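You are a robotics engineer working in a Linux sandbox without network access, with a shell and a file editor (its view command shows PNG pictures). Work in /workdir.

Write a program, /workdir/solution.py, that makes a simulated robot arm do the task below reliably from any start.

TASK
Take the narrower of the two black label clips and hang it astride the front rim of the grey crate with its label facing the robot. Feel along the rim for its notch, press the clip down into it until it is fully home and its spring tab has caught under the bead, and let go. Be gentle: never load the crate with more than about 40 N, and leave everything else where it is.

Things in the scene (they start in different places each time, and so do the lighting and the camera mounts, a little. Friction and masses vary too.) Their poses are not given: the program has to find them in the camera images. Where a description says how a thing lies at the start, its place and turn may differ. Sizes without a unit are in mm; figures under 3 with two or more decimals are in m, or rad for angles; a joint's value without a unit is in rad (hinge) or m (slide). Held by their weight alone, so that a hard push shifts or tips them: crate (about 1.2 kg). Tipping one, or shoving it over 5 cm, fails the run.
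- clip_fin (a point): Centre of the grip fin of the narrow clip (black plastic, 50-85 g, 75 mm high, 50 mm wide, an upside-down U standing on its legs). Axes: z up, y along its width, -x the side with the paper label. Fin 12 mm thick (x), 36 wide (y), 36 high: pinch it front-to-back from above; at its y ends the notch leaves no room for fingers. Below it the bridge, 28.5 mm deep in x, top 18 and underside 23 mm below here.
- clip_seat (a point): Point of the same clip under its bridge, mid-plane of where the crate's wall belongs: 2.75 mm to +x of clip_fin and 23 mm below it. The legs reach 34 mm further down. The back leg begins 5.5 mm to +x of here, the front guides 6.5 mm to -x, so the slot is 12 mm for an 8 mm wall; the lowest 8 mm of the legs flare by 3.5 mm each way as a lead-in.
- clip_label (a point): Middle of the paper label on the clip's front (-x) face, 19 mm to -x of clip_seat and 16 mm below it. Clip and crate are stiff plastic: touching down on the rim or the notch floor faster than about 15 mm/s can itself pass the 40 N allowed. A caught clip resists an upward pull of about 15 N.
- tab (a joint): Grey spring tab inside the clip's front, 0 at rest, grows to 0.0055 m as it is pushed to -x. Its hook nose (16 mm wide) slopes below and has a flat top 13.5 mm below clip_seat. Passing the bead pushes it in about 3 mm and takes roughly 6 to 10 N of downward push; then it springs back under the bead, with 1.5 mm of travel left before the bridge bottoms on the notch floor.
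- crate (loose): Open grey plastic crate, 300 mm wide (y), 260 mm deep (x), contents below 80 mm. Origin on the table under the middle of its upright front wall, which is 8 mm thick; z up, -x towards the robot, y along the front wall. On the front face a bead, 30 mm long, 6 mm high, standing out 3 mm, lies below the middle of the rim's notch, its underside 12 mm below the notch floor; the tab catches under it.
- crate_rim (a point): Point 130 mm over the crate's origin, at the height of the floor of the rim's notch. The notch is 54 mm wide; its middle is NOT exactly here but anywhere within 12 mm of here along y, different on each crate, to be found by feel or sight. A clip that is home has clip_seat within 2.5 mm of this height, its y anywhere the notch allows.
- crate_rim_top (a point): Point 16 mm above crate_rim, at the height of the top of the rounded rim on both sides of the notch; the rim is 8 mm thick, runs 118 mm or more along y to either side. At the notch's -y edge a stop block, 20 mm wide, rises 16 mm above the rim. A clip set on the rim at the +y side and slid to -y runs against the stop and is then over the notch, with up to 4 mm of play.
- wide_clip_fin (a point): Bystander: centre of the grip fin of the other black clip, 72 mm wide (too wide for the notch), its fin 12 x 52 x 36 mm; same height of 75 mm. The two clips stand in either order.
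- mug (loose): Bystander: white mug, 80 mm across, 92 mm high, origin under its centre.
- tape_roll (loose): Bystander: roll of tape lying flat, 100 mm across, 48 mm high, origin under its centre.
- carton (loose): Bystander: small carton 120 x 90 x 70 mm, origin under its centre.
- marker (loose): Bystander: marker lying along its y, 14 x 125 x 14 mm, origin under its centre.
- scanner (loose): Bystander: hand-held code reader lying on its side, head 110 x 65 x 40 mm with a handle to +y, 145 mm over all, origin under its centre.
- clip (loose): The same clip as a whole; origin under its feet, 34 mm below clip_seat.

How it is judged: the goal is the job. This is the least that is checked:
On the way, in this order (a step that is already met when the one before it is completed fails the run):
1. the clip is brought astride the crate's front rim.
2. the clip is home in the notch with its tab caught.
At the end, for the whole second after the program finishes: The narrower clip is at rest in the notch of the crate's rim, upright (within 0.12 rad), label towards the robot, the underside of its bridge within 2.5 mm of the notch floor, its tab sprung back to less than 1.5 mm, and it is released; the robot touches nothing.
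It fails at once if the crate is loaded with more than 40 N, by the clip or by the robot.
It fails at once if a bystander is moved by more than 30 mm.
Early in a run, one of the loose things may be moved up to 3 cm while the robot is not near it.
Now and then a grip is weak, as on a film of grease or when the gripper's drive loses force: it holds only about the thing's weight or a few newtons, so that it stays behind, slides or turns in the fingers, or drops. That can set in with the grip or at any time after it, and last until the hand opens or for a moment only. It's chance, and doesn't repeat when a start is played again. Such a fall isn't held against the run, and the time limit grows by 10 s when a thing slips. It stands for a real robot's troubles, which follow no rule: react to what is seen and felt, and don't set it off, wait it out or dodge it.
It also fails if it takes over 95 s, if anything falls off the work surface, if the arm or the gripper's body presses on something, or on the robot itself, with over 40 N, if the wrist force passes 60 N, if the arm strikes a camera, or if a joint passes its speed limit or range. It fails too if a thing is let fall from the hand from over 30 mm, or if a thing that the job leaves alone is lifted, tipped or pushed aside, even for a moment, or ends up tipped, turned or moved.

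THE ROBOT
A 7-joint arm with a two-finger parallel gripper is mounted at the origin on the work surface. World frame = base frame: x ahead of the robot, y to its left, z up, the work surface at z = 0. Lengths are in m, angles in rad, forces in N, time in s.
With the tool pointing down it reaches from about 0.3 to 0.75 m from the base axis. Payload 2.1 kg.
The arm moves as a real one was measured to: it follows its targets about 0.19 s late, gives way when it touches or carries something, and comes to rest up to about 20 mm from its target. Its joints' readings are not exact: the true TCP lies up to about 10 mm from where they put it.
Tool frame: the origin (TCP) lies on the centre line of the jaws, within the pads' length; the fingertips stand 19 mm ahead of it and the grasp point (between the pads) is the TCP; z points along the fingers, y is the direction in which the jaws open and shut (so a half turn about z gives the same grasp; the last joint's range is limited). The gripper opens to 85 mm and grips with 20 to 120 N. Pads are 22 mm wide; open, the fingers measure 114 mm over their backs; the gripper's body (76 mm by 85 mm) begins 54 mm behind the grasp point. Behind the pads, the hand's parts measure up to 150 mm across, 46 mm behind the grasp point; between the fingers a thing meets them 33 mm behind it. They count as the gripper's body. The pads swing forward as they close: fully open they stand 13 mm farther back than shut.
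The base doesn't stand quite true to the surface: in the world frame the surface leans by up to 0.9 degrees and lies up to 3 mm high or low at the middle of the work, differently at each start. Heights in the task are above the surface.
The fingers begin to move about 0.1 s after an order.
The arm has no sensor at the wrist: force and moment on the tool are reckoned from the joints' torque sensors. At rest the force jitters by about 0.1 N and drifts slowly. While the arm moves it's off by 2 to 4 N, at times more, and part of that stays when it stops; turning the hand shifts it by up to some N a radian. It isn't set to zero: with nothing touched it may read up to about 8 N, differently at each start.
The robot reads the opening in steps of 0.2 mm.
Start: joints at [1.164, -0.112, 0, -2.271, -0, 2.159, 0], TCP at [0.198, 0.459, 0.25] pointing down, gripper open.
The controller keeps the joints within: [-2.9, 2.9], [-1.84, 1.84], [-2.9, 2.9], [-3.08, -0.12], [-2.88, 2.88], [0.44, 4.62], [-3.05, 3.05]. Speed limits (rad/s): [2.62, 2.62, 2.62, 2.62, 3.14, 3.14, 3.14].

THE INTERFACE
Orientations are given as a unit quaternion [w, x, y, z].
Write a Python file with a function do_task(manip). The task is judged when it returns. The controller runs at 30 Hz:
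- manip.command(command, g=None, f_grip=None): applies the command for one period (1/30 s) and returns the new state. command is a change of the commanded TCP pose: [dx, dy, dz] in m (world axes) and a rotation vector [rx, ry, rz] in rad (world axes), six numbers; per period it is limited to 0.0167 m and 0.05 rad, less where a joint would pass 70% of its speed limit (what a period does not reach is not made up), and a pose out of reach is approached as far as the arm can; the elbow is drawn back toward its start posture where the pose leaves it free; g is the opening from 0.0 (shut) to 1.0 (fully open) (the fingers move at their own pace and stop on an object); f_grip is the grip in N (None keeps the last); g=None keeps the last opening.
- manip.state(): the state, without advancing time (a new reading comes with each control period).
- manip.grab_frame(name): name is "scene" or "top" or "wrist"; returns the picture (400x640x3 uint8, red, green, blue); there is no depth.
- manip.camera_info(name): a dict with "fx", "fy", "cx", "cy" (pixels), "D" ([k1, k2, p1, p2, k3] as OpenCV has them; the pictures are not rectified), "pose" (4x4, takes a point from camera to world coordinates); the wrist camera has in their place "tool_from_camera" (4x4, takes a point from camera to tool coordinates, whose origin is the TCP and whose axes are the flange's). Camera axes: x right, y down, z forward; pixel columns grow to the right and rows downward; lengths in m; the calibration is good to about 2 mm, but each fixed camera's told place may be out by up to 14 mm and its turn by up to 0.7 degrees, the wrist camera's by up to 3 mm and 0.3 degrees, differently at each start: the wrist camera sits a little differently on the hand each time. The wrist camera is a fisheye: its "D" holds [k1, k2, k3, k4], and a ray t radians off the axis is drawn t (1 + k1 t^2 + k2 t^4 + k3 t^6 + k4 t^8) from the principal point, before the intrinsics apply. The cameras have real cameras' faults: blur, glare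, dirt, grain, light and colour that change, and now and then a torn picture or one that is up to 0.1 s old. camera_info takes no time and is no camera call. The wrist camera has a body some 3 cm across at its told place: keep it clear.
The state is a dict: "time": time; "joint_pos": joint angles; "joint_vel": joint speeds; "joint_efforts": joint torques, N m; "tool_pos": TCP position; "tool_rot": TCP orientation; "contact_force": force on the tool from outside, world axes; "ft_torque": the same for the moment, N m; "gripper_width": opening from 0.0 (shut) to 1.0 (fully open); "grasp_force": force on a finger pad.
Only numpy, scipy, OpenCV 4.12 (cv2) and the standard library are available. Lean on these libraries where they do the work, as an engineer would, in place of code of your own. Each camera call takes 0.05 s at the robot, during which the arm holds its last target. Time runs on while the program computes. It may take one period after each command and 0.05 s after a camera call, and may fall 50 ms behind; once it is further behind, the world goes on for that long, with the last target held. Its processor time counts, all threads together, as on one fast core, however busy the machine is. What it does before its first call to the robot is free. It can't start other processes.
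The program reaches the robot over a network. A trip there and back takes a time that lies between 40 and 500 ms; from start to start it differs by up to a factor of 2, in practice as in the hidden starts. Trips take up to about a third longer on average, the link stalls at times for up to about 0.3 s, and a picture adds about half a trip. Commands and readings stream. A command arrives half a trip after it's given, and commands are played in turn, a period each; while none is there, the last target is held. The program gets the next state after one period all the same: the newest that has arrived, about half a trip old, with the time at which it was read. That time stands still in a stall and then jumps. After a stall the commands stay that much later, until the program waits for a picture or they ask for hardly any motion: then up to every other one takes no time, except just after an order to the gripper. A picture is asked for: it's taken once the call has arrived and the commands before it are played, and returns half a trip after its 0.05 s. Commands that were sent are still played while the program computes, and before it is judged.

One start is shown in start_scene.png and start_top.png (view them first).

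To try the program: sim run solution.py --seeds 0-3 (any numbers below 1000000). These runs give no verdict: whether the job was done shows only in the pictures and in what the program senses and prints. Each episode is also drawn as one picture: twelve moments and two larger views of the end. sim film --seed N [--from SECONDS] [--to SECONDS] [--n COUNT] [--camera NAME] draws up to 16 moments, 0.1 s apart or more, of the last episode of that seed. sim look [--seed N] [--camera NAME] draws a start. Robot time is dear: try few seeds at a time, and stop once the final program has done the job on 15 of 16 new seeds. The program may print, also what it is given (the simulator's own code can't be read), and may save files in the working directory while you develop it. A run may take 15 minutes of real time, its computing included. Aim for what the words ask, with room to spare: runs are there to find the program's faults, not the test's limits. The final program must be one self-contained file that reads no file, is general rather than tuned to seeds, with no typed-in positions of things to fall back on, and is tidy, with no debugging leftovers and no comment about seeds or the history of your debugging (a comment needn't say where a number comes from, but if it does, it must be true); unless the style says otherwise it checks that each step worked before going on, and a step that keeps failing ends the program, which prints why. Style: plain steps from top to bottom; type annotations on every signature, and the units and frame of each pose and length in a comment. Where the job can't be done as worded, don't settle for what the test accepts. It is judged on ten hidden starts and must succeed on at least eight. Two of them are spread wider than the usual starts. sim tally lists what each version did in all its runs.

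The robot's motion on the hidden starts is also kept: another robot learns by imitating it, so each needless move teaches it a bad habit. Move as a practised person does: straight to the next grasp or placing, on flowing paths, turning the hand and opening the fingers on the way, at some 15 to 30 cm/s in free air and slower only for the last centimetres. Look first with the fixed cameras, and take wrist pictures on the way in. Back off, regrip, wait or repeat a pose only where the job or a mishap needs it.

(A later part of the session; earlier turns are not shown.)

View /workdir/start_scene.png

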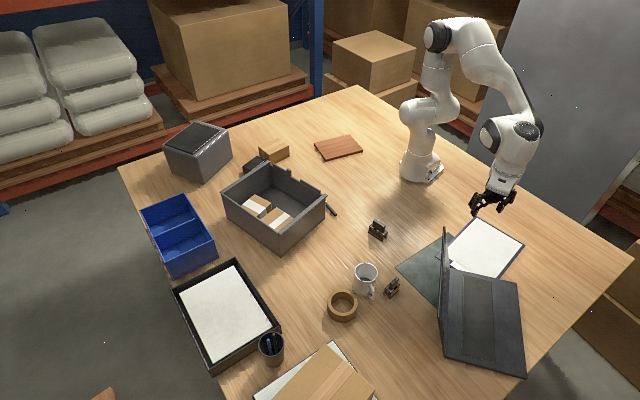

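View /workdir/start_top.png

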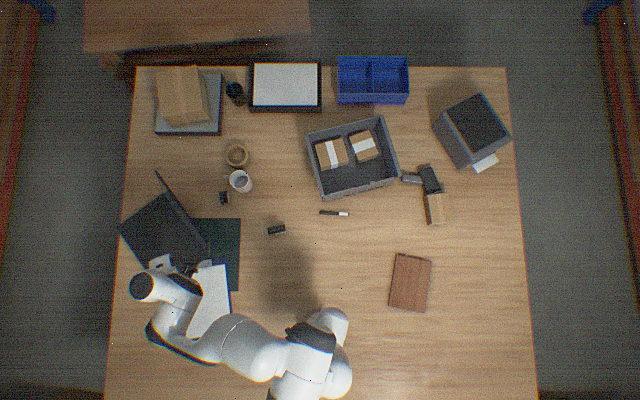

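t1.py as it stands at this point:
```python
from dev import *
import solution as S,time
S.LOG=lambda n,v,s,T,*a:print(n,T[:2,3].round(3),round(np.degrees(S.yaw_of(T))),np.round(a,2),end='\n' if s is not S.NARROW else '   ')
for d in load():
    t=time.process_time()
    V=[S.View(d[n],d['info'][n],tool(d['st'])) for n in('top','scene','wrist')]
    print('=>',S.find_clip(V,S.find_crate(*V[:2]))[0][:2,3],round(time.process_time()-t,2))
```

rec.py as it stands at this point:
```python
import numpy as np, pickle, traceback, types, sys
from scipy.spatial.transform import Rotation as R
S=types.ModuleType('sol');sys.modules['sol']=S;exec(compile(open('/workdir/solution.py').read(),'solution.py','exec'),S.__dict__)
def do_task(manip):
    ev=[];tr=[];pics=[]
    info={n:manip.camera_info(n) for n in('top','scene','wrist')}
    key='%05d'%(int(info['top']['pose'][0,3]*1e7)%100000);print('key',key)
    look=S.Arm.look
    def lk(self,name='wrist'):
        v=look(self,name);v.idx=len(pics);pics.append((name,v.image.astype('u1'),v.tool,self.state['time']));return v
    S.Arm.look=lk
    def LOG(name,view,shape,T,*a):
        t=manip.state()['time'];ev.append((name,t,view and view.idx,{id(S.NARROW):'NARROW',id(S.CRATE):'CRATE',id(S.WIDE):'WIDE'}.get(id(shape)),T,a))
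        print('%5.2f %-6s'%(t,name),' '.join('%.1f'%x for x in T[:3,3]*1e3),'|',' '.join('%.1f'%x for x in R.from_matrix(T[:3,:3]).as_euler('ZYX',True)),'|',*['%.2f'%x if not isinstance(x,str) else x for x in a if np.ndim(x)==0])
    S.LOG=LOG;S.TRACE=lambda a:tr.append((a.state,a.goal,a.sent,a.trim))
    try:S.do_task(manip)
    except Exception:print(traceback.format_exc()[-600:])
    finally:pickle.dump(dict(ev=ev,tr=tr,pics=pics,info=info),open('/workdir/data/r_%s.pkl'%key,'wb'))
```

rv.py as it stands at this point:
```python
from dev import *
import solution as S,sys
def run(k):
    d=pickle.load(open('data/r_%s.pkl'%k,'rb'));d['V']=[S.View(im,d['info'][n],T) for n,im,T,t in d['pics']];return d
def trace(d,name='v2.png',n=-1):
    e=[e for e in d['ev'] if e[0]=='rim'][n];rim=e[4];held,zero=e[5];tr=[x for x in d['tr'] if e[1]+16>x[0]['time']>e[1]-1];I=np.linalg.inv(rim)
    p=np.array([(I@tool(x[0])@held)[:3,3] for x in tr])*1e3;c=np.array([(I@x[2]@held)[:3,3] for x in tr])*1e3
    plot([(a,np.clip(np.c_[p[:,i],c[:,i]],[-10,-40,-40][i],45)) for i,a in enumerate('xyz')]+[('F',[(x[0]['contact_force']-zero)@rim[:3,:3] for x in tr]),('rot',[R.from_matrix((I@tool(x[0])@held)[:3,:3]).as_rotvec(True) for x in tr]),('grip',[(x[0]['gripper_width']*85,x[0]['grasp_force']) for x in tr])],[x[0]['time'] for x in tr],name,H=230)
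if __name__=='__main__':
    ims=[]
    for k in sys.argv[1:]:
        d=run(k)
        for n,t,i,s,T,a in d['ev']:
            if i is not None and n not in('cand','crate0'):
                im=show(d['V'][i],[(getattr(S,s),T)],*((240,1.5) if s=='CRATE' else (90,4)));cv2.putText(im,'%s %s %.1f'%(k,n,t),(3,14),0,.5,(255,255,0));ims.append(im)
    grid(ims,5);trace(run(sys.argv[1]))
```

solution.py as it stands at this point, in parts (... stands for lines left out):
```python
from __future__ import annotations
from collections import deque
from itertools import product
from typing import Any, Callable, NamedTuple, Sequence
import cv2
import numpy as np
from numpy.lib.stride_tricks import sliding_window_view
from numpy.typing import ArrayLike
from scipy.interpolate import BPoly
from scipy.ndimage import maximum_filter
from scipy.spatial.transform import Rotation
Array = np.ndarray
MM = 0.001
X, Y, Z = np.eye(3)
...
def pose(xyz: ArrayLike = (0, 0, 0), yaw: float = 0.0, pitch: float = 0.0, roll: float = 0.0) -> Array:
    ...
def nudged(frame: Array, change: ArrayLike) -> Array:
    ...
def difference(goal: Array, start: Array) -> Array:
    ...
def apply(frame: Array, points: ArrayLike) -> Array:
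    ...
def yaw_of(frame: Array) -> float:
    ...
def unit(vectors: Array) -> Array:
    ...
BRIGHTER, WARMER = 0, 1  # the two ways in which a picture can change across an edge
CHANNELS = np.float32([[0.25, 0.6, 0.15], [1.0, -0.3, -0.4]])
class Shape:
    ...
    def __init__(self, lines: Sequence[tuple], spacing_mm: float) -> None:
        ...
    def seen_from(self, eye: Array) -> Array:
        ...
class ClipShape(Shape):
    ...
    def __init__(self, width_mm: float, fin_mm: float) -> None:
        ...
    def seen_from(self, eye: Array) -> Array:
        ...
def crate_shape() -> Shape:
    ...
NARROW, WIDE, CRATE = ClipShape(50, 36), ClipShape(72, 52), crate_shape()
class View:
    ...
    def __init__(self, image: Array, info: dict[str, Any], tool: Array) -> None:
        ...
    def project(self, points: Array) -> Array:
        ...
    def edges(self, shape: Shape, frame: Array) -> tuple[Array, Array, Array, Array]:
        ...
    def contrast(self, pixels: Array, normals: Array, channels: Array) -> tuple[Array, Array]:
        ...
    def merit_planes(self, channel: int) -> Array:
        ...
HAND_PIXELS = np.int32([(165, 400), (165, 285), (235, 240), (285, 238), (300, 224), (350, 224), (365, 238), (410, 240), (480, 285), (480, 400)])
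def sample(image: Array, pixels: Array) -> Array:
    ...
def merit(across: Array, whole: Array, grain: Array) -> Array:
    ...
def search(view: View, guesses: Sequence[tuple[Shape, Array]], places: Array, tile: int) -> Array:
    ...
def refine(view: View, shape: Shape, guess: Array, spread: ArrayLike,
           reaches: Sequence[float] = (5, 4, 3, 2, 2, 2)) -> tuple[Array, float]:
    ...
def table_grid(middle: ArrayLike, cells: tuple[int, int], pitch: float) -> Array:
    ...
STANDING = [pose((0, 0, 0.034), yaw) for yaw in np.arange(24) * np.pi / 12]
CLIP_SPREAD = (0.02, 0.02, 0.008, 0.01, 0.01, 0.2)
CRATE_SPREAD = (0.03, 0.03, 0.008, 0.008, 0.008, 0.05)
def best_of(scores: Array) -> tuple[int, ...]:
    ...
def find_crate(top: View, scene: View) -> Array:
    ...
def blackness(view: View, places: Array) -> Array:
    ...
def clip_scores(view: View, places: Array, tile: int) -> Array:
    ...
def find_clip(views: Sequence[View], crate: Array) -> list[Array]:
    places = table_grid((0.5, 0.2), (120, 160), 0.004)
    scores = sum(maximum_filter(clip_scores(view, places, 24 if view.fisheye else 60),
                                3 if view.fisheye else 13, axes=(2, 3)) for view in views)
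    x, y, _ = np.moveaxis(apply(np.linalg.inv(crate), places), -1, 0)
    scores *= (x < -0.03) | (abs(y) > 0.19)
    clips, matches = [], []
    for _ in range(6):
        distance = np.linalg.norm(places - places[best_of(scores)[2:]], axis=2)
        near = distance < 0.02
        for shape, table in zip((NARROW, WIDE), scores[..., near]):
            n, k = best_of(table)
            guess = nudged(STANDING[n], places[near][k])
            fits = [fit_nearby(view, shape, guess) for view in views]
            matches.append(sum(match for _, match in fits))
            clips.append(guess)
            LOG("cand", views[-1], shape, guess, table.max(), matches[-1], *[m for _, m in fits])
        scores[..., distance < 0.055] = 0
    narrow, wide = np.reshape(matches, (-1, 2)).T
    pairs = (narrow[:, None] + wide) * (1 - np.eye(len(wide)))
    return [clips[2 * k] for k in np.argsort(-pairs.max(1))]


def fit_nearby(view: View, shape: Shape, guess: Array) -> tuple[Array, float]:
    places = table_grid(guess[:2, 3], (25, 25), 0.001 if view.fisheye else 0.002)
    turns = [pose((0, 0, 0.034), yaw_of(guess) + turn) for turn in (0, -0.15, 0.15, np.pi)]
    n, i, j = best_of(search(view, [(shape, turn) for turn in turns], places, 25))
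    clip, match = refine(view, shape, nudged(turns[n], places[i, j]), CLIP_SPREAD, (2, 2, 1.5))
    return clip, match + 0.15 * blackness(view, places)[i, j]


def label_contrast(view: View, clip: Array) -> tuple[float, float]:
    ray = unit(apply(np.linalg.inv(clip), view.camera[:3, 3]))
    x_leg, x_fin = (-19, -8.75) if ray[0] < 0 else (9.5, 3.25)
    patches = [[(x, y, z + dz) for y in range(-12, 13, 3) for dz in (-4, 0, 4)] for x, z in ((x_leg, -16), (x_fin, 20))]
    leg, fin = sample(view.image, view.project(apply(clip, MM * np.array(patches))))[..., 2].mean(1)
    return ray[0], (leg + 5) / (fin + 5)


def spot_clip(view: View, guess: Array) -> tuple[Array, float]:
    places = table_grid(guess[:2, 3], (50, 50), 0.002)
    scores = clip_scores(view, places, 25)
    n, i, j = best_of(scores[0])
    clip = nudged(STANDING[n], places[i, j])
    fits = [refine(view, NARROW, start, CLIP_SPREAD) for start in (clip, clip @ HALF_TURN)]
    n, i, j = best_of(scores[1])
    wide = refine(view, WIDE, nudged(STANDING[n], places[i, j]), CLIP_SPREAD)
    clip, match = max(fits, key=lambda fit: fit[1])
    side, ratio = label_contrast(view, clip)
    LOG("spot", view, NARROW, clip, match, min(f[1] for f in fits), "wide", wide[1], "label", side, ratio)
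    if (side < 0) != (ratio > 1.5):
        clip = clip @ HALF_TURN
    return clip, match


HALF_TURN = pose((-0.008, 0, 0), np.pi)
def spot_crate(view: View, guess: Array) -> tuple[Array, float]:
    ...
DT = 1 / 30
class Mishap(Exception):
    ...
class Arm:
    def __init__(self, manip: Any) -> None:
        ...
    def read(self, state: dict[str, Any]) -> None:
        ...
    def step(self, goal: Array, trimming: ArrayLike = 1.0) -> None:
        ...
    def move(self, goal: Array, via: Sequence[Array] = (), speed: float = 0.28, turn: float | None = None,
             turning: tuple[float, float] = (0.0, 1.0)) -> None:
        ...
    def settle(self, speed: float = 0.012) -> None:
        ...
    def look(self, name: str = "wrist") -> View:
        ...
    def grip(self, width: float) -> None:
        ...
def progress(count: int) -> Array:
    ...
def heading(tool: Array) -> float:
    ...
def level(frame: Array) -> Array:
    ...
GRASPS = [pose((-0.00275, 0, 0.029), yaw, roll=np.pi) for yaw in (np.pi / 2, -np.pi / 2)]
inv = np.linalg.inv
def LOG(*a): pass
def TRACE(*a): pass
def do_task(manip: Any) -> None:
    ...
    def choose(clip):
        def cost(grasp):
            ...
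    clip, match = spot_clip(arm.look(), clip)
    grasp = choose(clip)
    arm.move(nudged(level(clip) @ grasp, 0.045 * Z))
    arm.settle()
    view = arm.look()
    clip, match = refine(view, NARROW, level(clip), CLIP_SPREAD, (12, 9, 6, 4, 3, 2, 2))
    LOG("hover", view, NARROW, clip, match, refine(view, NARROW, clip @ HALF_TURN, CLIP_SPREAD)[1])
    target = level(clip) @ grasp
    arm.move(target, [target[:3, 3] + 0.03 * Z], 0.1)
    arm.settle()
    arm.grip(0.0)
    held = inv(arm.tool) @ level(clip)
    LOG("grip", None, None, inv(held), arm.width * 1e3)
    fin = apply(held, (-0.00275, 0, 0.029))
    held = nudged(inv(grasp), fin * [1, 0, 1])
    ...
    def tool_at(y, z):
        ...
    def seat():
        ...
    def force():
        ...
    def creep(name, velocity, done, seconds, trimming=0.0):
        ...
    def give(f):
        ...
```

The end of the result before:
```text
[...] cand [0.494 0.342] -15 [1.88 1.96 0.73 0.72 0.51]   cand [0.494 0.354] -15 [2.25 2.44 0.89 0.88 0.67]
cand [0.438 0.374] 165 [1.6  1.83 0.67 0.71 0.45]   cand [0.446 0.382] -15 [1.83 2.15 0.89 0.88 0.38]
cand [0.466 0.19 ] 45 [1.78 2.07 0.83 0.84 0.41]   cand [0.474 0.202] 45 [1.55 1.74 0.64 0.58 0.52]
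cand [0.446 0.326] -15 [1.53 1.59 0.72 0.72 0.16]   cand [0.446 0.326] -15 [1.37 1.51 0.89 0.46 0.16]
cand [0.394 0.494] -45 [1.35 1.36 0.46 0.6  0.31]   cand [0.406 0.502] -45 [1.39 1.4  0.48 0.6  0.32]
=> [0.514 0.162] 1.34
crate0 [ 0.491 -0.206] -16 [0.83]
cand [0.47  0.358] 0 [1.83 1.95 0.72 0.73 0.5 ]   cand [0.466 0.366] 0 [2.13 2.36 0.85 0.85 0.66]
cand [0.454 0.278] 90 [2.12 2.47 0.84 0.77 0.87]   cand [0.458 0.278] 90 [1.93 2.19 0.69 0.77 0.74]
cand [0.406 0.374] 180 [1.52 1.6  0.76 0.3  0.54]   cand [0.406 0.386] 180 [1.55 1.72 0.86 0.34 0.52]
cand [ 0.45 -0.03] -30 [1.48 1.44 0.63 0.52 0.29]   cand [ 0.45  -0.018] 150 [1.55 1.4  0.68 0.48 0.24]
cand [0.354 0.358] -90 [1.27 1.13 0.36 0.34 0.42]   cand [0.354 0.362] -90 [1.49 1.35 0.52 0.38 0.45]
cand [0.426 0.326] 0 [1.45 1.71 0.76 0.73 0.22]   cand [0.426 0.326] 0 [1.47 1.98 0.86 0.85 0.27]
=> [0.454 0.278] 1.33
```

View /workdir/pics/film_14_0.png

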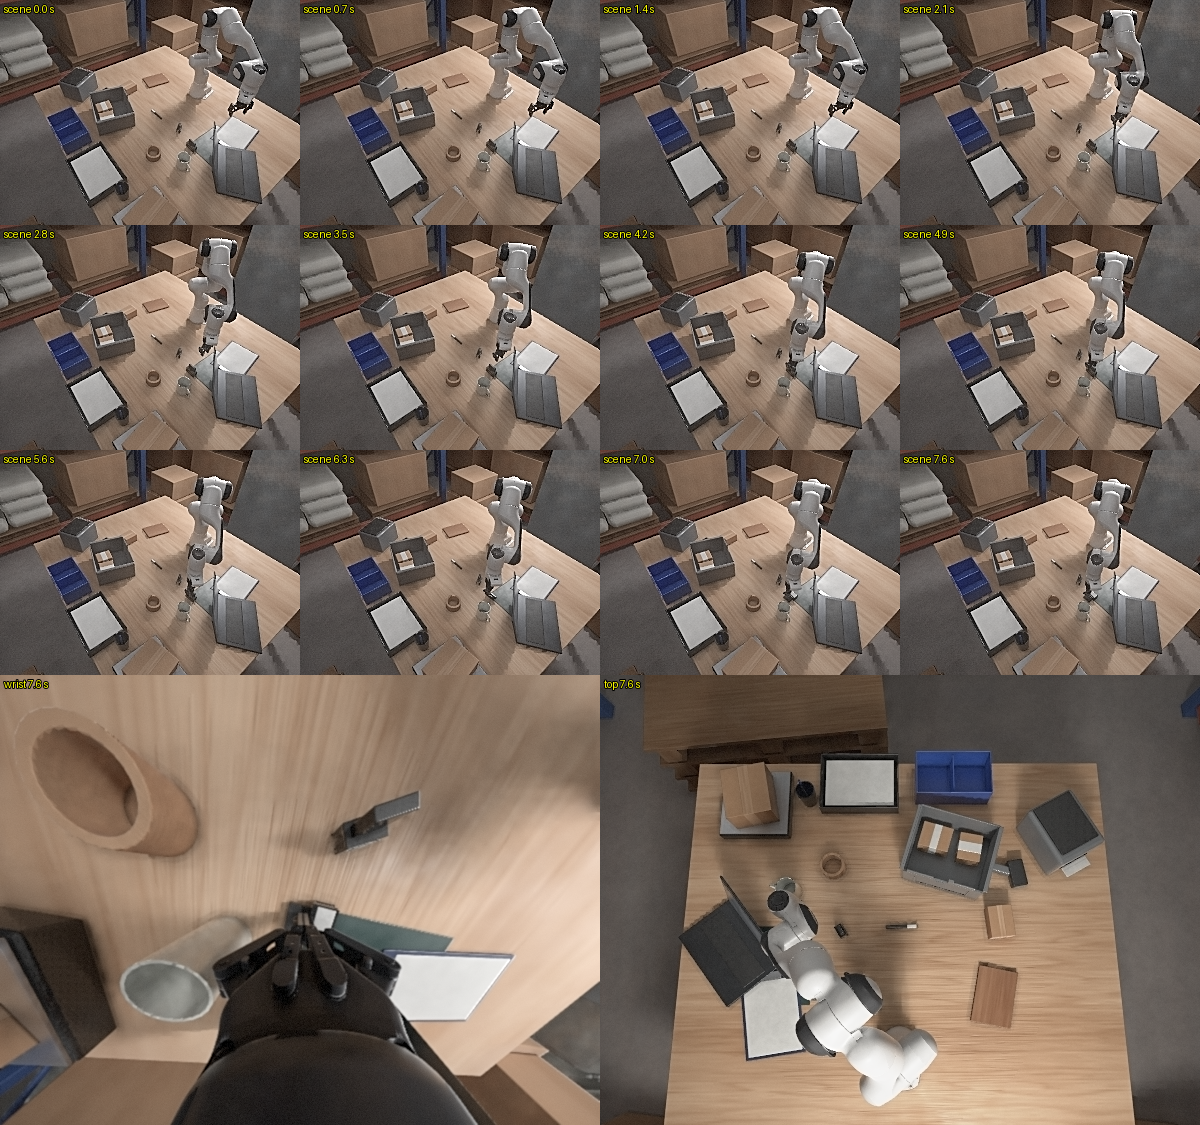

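```bash
cd /workdir; python3 - <<'E'
s=open('solution.py').read()
a=s.index('    clips, matches = [], []');b=s.index('def label_contrast')
s=s[:a]+'''    either = scores.max((0, 1))
    peaks = either * (either == maximum_filter(either, 17))
    clips, matches = [], []
    for _ in range(5):
        distance = np.linalg.norm(places - places[best_of(peaks)], axis=2)
        peaks[distance < 0.055] = 0
        near = distance < 0.02
        n, k = best_of(scores[0][:, near])
        clips.append(nudged(STANDING[n], places[near][k]))
        matches.append(scores[..., near].max((1, 2)))
    narrow, wide = np.transpose(matches)
    pairs = (narrow[:, None] + wide) * (1 - np.eye(len(wide)))
    for k in np.argsort(-pairs.max(1))[:3]: LOG("cand", views[-1], NARROW, clips[k], pairs.max(1)[k], *matches[k])
    return [clips[k] for k in np.argsort(-pairs.max(1))]


'''+s[b:]
s=s.replace('''    if (side < 0) !=''','''    if match < max(0.35, wide[1]): raise Mishap("not the narrow clip")
    if (side < 0) !=''')
s=s.replace('''    target = level(clip) @ grasp
''','''    if match < 0.3: raise Mishap("lost")
    target = level(clip) @ grasp
''')
open('solution.py','w').write(s)
E
OPENBLAS_NUM_THREADS=1 python3 t1.py | grep cand;  sim run rec.py --seeds 0; python3 rv.py 37122
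```

View /workdir/v.png

View /workdir/v2.png

```text
cand [0.438 0.218] 120 [3.92 2.08 1.89]   cand [0.466 0.366] 0 [3.44 1.56 1.85]   cand [0.282 0.426] 0 [3.14 1.25 1.21]   => [0.438 0.218] 0.97
cand [0.578 0.266] 60 [4.36 2.27 1.94]   cand [0.45  0.154] 0 [3.74 1.8  2.1 ]   cand [0.422 0.362] -90 [3.51 1.41 1.45]   => [0.578 0.266] 0.92
cand [0.526 0.362] -90 [3.67 1.74 1.53]   cand [0.686 0.33 ] 60 [3.49 1.56 1.49]   cand [0.638 0.282] 60 [3.35 1.42 1.29]   => [0.526 0.362] 0.86
cand [0.538 0.23 ] 75 [4.51 2.35 2.09]   cand [0.47  0.298] 0 [3.88 1.79 2.16]   cand [0.682 0.27 ] 45 [3.49 1.32 1.27]   => [0.538 0.23 ] 0.84
cand [0.494 0.27 ] 90 [4.25 2.14 2.03]   cand [0.446 0.35 ] 0 [3.82 1.79 2.11]   cand [0.542 0.454] -90 [3.58 1.47 1.31]   => [0.494 0.27 ] 0.85
cand [0.498 0.178] 90 [4.35 2.4  1.81]   cand [0.478 0.342] 0 [3.53 1.71 1.95]   cand [0.438 0.066] -30 [3.31 1.36 1.36]   => [0.498 0.178] 0.88
cand [0.394 0.358] -90 [3.83 1.46 1.53]   cand [0.53  0.466] -135 [3.67 1.3  1.18]   cand [0.462 0.138] -15 [3.66 2.13 2.38]   => [0.394 0.358] 0.87
cand [0.418 0.414] 30 [3.66 1.76 1.35]   cand [0.282 0.426] 0 [3.22 1.33 1.15]   cand [0.374 0.478] -45 [3.15 1.26 1.32]   => [0.418 0.414] 0.88
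cand [0.51 0.31] 30 [3.9  1.86 1.49]   cand [0.414 0.498] -45 [3.4  1.36 1.4 ]   cand [0.286 0.426] 0 [3.39 1.35 1.19]   => [0.51 0.31] 0.88
cand [0.478 0.274] 60 [4.38 2.33 1.94]   cand [0.502 0.35 ] 0 [3.68 1.73 2.05]   cand [0.714 0.302] 180 [3.38 1.32 1.37]   => [0.478 0.274] 0.86
cand [0.514 0.162] 45 [4.51 2.26 1.88]   cand [0.494 0.342] -15 [3.77 1.88 2.25]   cand [0.354 0.478] -45 [3.61 1.37 1.38]   => [0.514 0.162] 0.87
cand [0.454 0.278] 90 [4.24 2.12 1.93]   cand [0.47  0.358] 0 [3.76 1.83 2.13]   cand [ 0.45 -0.03] -30 [3.61 1.48 1.55]   => [0.454 0.278] 0.87
seed 0: ran (26.84 s, 1.02 s of it while the program computed)
  peaks (forces smoothed over 0.04 s; joint_speed as a share of its limit): {'wrist_N': 18.53, 'joint_speed': 0.33}
  printed:
    key 37122
     0.54 crate0 605.0 -161.1 8.4 | -17.3 -0.1 0.1 | 0.82
     1.23 cand   438.0 218.0 34.0 | 120.0 0.0 0.0 | 3.92 2.07 1.89
     1.23 cand   466.0 366.0 34.0 | 0.0 0.0 0.0 | 3.44 1.56 1.84
     1.23 cand   282.0 426.0 34.0 | 0.0 0.0 0.0 | 3.13 1.24 1.21
     3.03 spot   435.3 210.3 41.1 | -58.2 0.0 0.2 | 0.49 0.38 wide 0.34 label -0.42 2.42
     4.28 hover  431.5 210.2 39.3 | -56.8 0.0 0.0 | 0.59 0.59
     5.91 grip   -3.5 -2.5 27.5 | 90.1 -0.0 -179.8 | 11.02
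     8.91 crate  609.7 -169.0 10.2 | -15.6 -1.1 -0.1 | 0.54
     8.91 held   555.1 -108.1 207.0 | -17.2 0.1 -0.1 | 0.26 -1.35 0.16 -0.18
    10.24 rim    607.2 -168.1 156.2 | -15.6 0.0 0.0 |
    11.97 enter  -0.3 20.3 13.6 | 0.5 -0.1 0.2 | 1.39 0.55 -0.34
    14.01 land   -2.4 19.1 -7.3 | 1.1 0.0 0.0 | -1.87 -0.34 3.45
    15.28 slide  -3.0 7.1 -11.6 | 0.2 -0.0 -0.0 | -0.87 0.79 1.27
    19.07 press  -2.9 6.6 -22.6 | 0.5 -1.0 0.0 | -3.78 1.73 17.03
    21.77 tug    -3.0 6.5 -20.8 | 0.5 -1.2 0.1 | 0.63 2.14 -3.62
    23.24 ease   -3.3 6.2 -21.1 | 0.4 -1.2 0.1 | 1.43 1.91 -0.99
    25.52 end    592.9 -159.7 139.7 | -15.1 0.2 0.1 | 0.12
seed 0 drawn, picture: /workdir/pics/film_15_0.png
1 run
```

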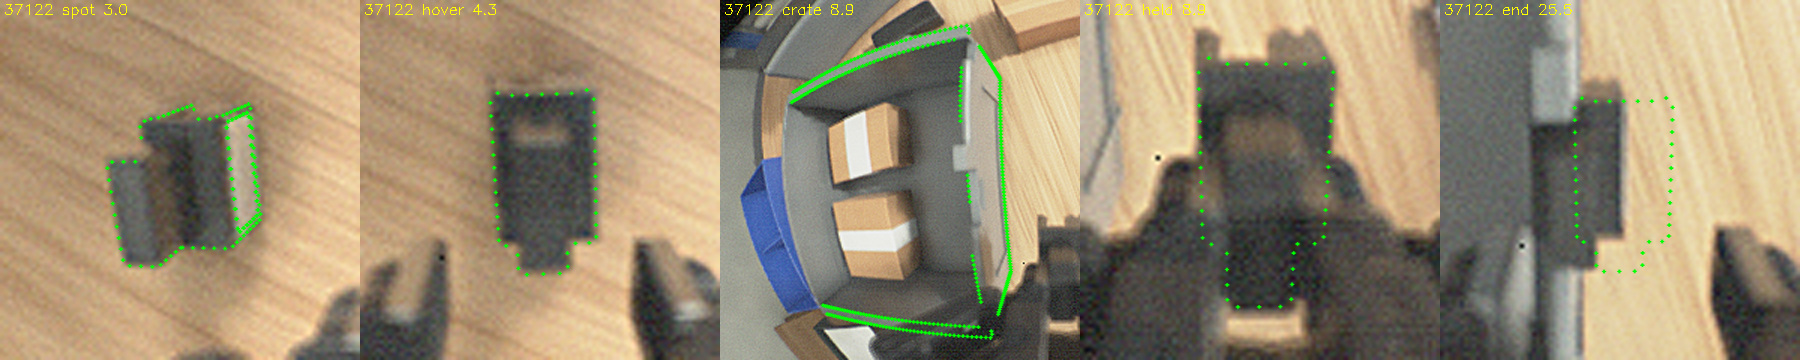

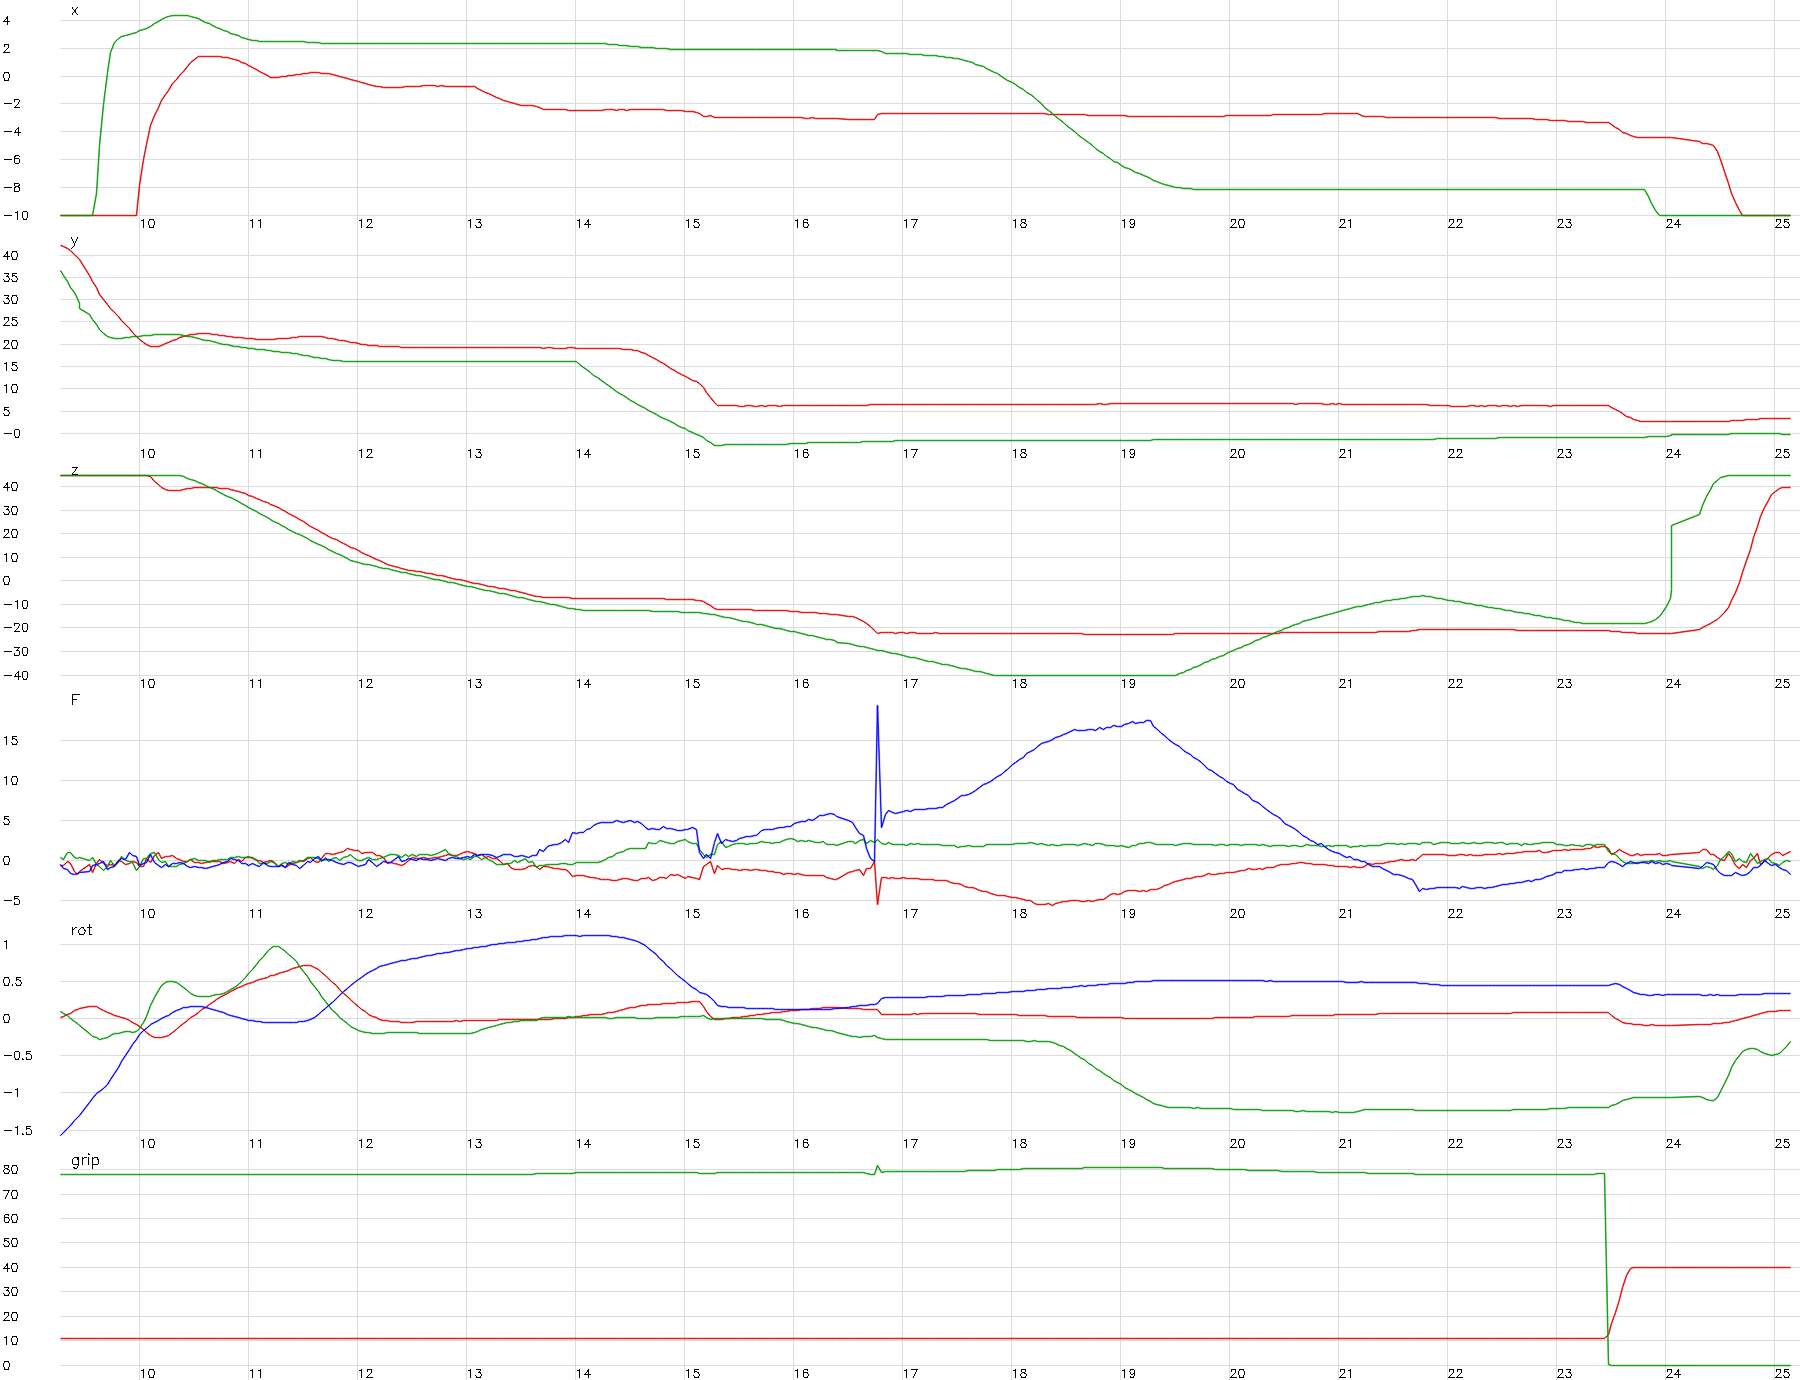

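```bash
cd /workdir; cat > snap.py <<'E'
from rv import *
for k in sys.argv[1:]:
    d=run(k);e=[e for e in d['ev'] if e[0]=='rim'][-1];rim=e[4];held,zero=e[5];I=np.linalg.inv(rim)
    l=[e for e in d['ev'] if e[0].startswith('land')][-1];top=l[4][2,3];pz=None
    for s,g,c,tr in d['tr']:
        p=(I@tool(s)@held)[:3,3]*1e3;z=p[2]-top*1e3
        if s['time']>l[1] and pz is not None and z<-1:
            print('%.3f x%.1f y%.1f z%.2f v%.0f cmd%.1f'%(s['time'],p[0],p[1],z,(z-pz)/max(s['time']-pt,1e-3),((I@c@held)[2,3]-top)*1e3),((s['contact_force']-zero)@rim[:3,:3]).round(1))
            if z<-14.5 and abs(z-pz)<.05 and s['time']>pt:break
        pz,pt=z,s['time']
E
python3 snap.py 37122
```

View /workdir/pics/film_15_0.png

```text
15.142 x-2.7 y11.2 z-1.01 v-4 cmd-6.2 [-2.3  1.4  1. ]
15.175 x-2.9 y10.3 z-1.54 v-16 cmd-6.4 [-0.7  0.7  0.3]
15.208 x-2.9 y9.3 z-2.33 v-24 cmd-6.6 [-0.5  0.5  0.8]
15.242 x-2.9 y8.1 z-3.27 v-28 cmd-6.8 [-0.1  0.8  0.2]
15.275 x-3.0 y7.1 z-4.32 v-32 cmd-7.1 [-1.6  0.8  2.3]
15.308 x-3.0 y6.4 z-4.93 v-19 cmd-7.4 [-0.6  2.   3.4]
15.342 x-3.0 y6.2 z-5.04 v-3 cmd-7.7 [-1.1  2.4  2.2]
15.375 x-3.0 y6.2 z-5.05 v-0 cmd-8.1 [-0.9  1.6  2.7]
15.408 x-3.0 y6.2 z-5.05 v-0 cmd-8.4 [-1.   1.8  2.5]
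15.442 x-3.0 y6.2 z-5.03 v1 cmd-8.7 [-1.1  2.1  2.4]
15.475 x-3.0 y6.2 z-5.04 v-0 cmd-9.1 [-1.1  2.2  2.6]
15.508 x-3.0 y6.2 z-5.04 v0 cmd-9.4 [-1.2  2.2  2.8]
15.542 x-3.0 y6.2 z-5.05 v-0 cmd-9.7 [-1.1  2.1  2.9]
15.575 x-2.9 y6.2 z-5.04 v0 cmd-10.1 [-1.1  2.1  3.1]
15.608 x-3.0 y6.2 z-5.05 v-0 cmd-10.4 [-1.2  2.1  3. ]
15.642 x-3.0 y6.2 z-5.06 v-0 cmd-10.7 [-1.   2.2  3.1]
15.667 x-3.0 y6.2 z-5.08 v-1 cmd-11.1 [-1.1  2.2  3.2]
15.708 x-3.0 y6.2 z-5.09 v-0 cmd-11.4 [-1.2  2.4  3.8]
15.742 x-3.0 y6.1 z-5.11 v-1 cmd-11.7 [-1.2  2.3  3.9]
15.775 x-3.0 y6.2 z-5.11 v0 cmd-12.1 [-1.4  2.3  3.9]
15.808 x-3.0 y6.2 z-5.13 v-1 cmd-12.4 [-1.3  2.2  3.9]
15.842 x-3.0 y6.2 z-5.16 v-1 cmd-12.7 [-1.5  2.3  4.1]
15.875 x-3.0 y6.1 z-5.24 v-2 cmd-13.1 [-1.5  2.3  4.2]
15.908 x-3.0 y6.2 z-5.34 v-3 cmd-13.4 [-1.7  2.5  4.1]
15.942 x-3.0 y6.2 z-5.46 v-4 cmd-13.7 [-1.5  2.7  4.2]
15.975 x-3.0 y6.2 z-5.57 v-3 cmd-14.1 [-1.6  2.7  4.3]
16.008 x-3.0 y6.2 z-5.71 v-4 cmd-14.4 [-1.7  2.6  4.6]
16.042 x-3.0 y6.2 z-5.82 v-3 cmd-14.7 [-1.5  2.3  4.8]
16.075 x-3.0 y6.2 z-5.91 v-3 cmd-15.1 [-1.7  2.5  4.9]
16.108 x-3.0 y6.2 z-6.03 v-4 cmd-15.4 [-1.8  2.5  4.9]
16.142 x-3.0 y6.2 z-6.14 v-3 cmd-15.7 [-1.9  2.5  5.1]
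16.175 x-3.0 y6.2 z-6.21 v-2 cmd-16.1 [-1.8  2.5  5.1]
16.208 x-3.0 y6.3 z-6.33 v-4 cmd-16.4 [-1.9  2.3  5.2]
16.242 x-3.0 y6.2 z-6.42 v-3 cmd-16.7 [-1.9  2.3  5.6]
16.275 x-3.0 y6.2 z-6.53 v-3 cmd-17.1 [-1.9  2.4  5.6]
16.308 x-3.0 y6.3 z-6.63 v-3 cmd-17.4 [-2.1  2.1  5.8]
16.342 x-3.1 y6.3 z-6.77 v-4 cmd-17.7 [-2.2  2.1  6. ]
16.375 x-3.1 y6.3 z-6.88 v-3 cmd-18.1 [-2.3  2.   5.8]
16.400 x-3.1 y6.3 z-6.98 v-4 cmd-18.4 [-2.3  1.9  5.6]
16.400 x-3.1 y6.3 z-6.98 v0 cmd-18.7 [-2.3  1.9  5.6]
16.400 x-3.1 y6.3 z-6.98 v0 cmd-19.1 [-2.3  1.9  5.6]
16.508 x-3.1 y6.3 z-7.61 v-6 cmd-19.4 [-1.5  2.4  5.1]
16.542 x-3.1 y6.3 z-7.96 v-11 cmd-19.7 [-1.3  2.4  4.7]
16.575 x-3.1 y6.3 z-8.41 v-13 cmd-20.1 [-1.2  2.2  4.2]
16.608 x-3.1 y6.3 z-9.03 v-19 cmd-20.4 [-1.1  2.5  3.4]
16.642 x-3.1 y6.4 z-9.88 v-25 cmd-20.7 [-1.8  2.6  3.1]
16.675 x-3.1 y6.4 z-10.87 v-30 cmd-21.1 [-1.   2.2  1.6]
16.708 x-3.1 y6.4 z-12.13 v-38 cmd-21.4 [-1.   2.6  0.3]
16.742 x-3.1 y6.4 z-13.76 v-49 cmd-21.7 [-0.1  2.3 -0. ]
16.775 x-2.8 y6.6 z-15.03 v-38 cmd-22.1 [-5.4  2.7 19.5]
16.808 x-2.7 y6.4 z-14.83 v6 cmd-22.4 [-2.1  2.2  4.2]
16.842 x-2.7 y6.5 z-14.82 v0 cmd-22.7 [-2.1  2.   5.8]
```

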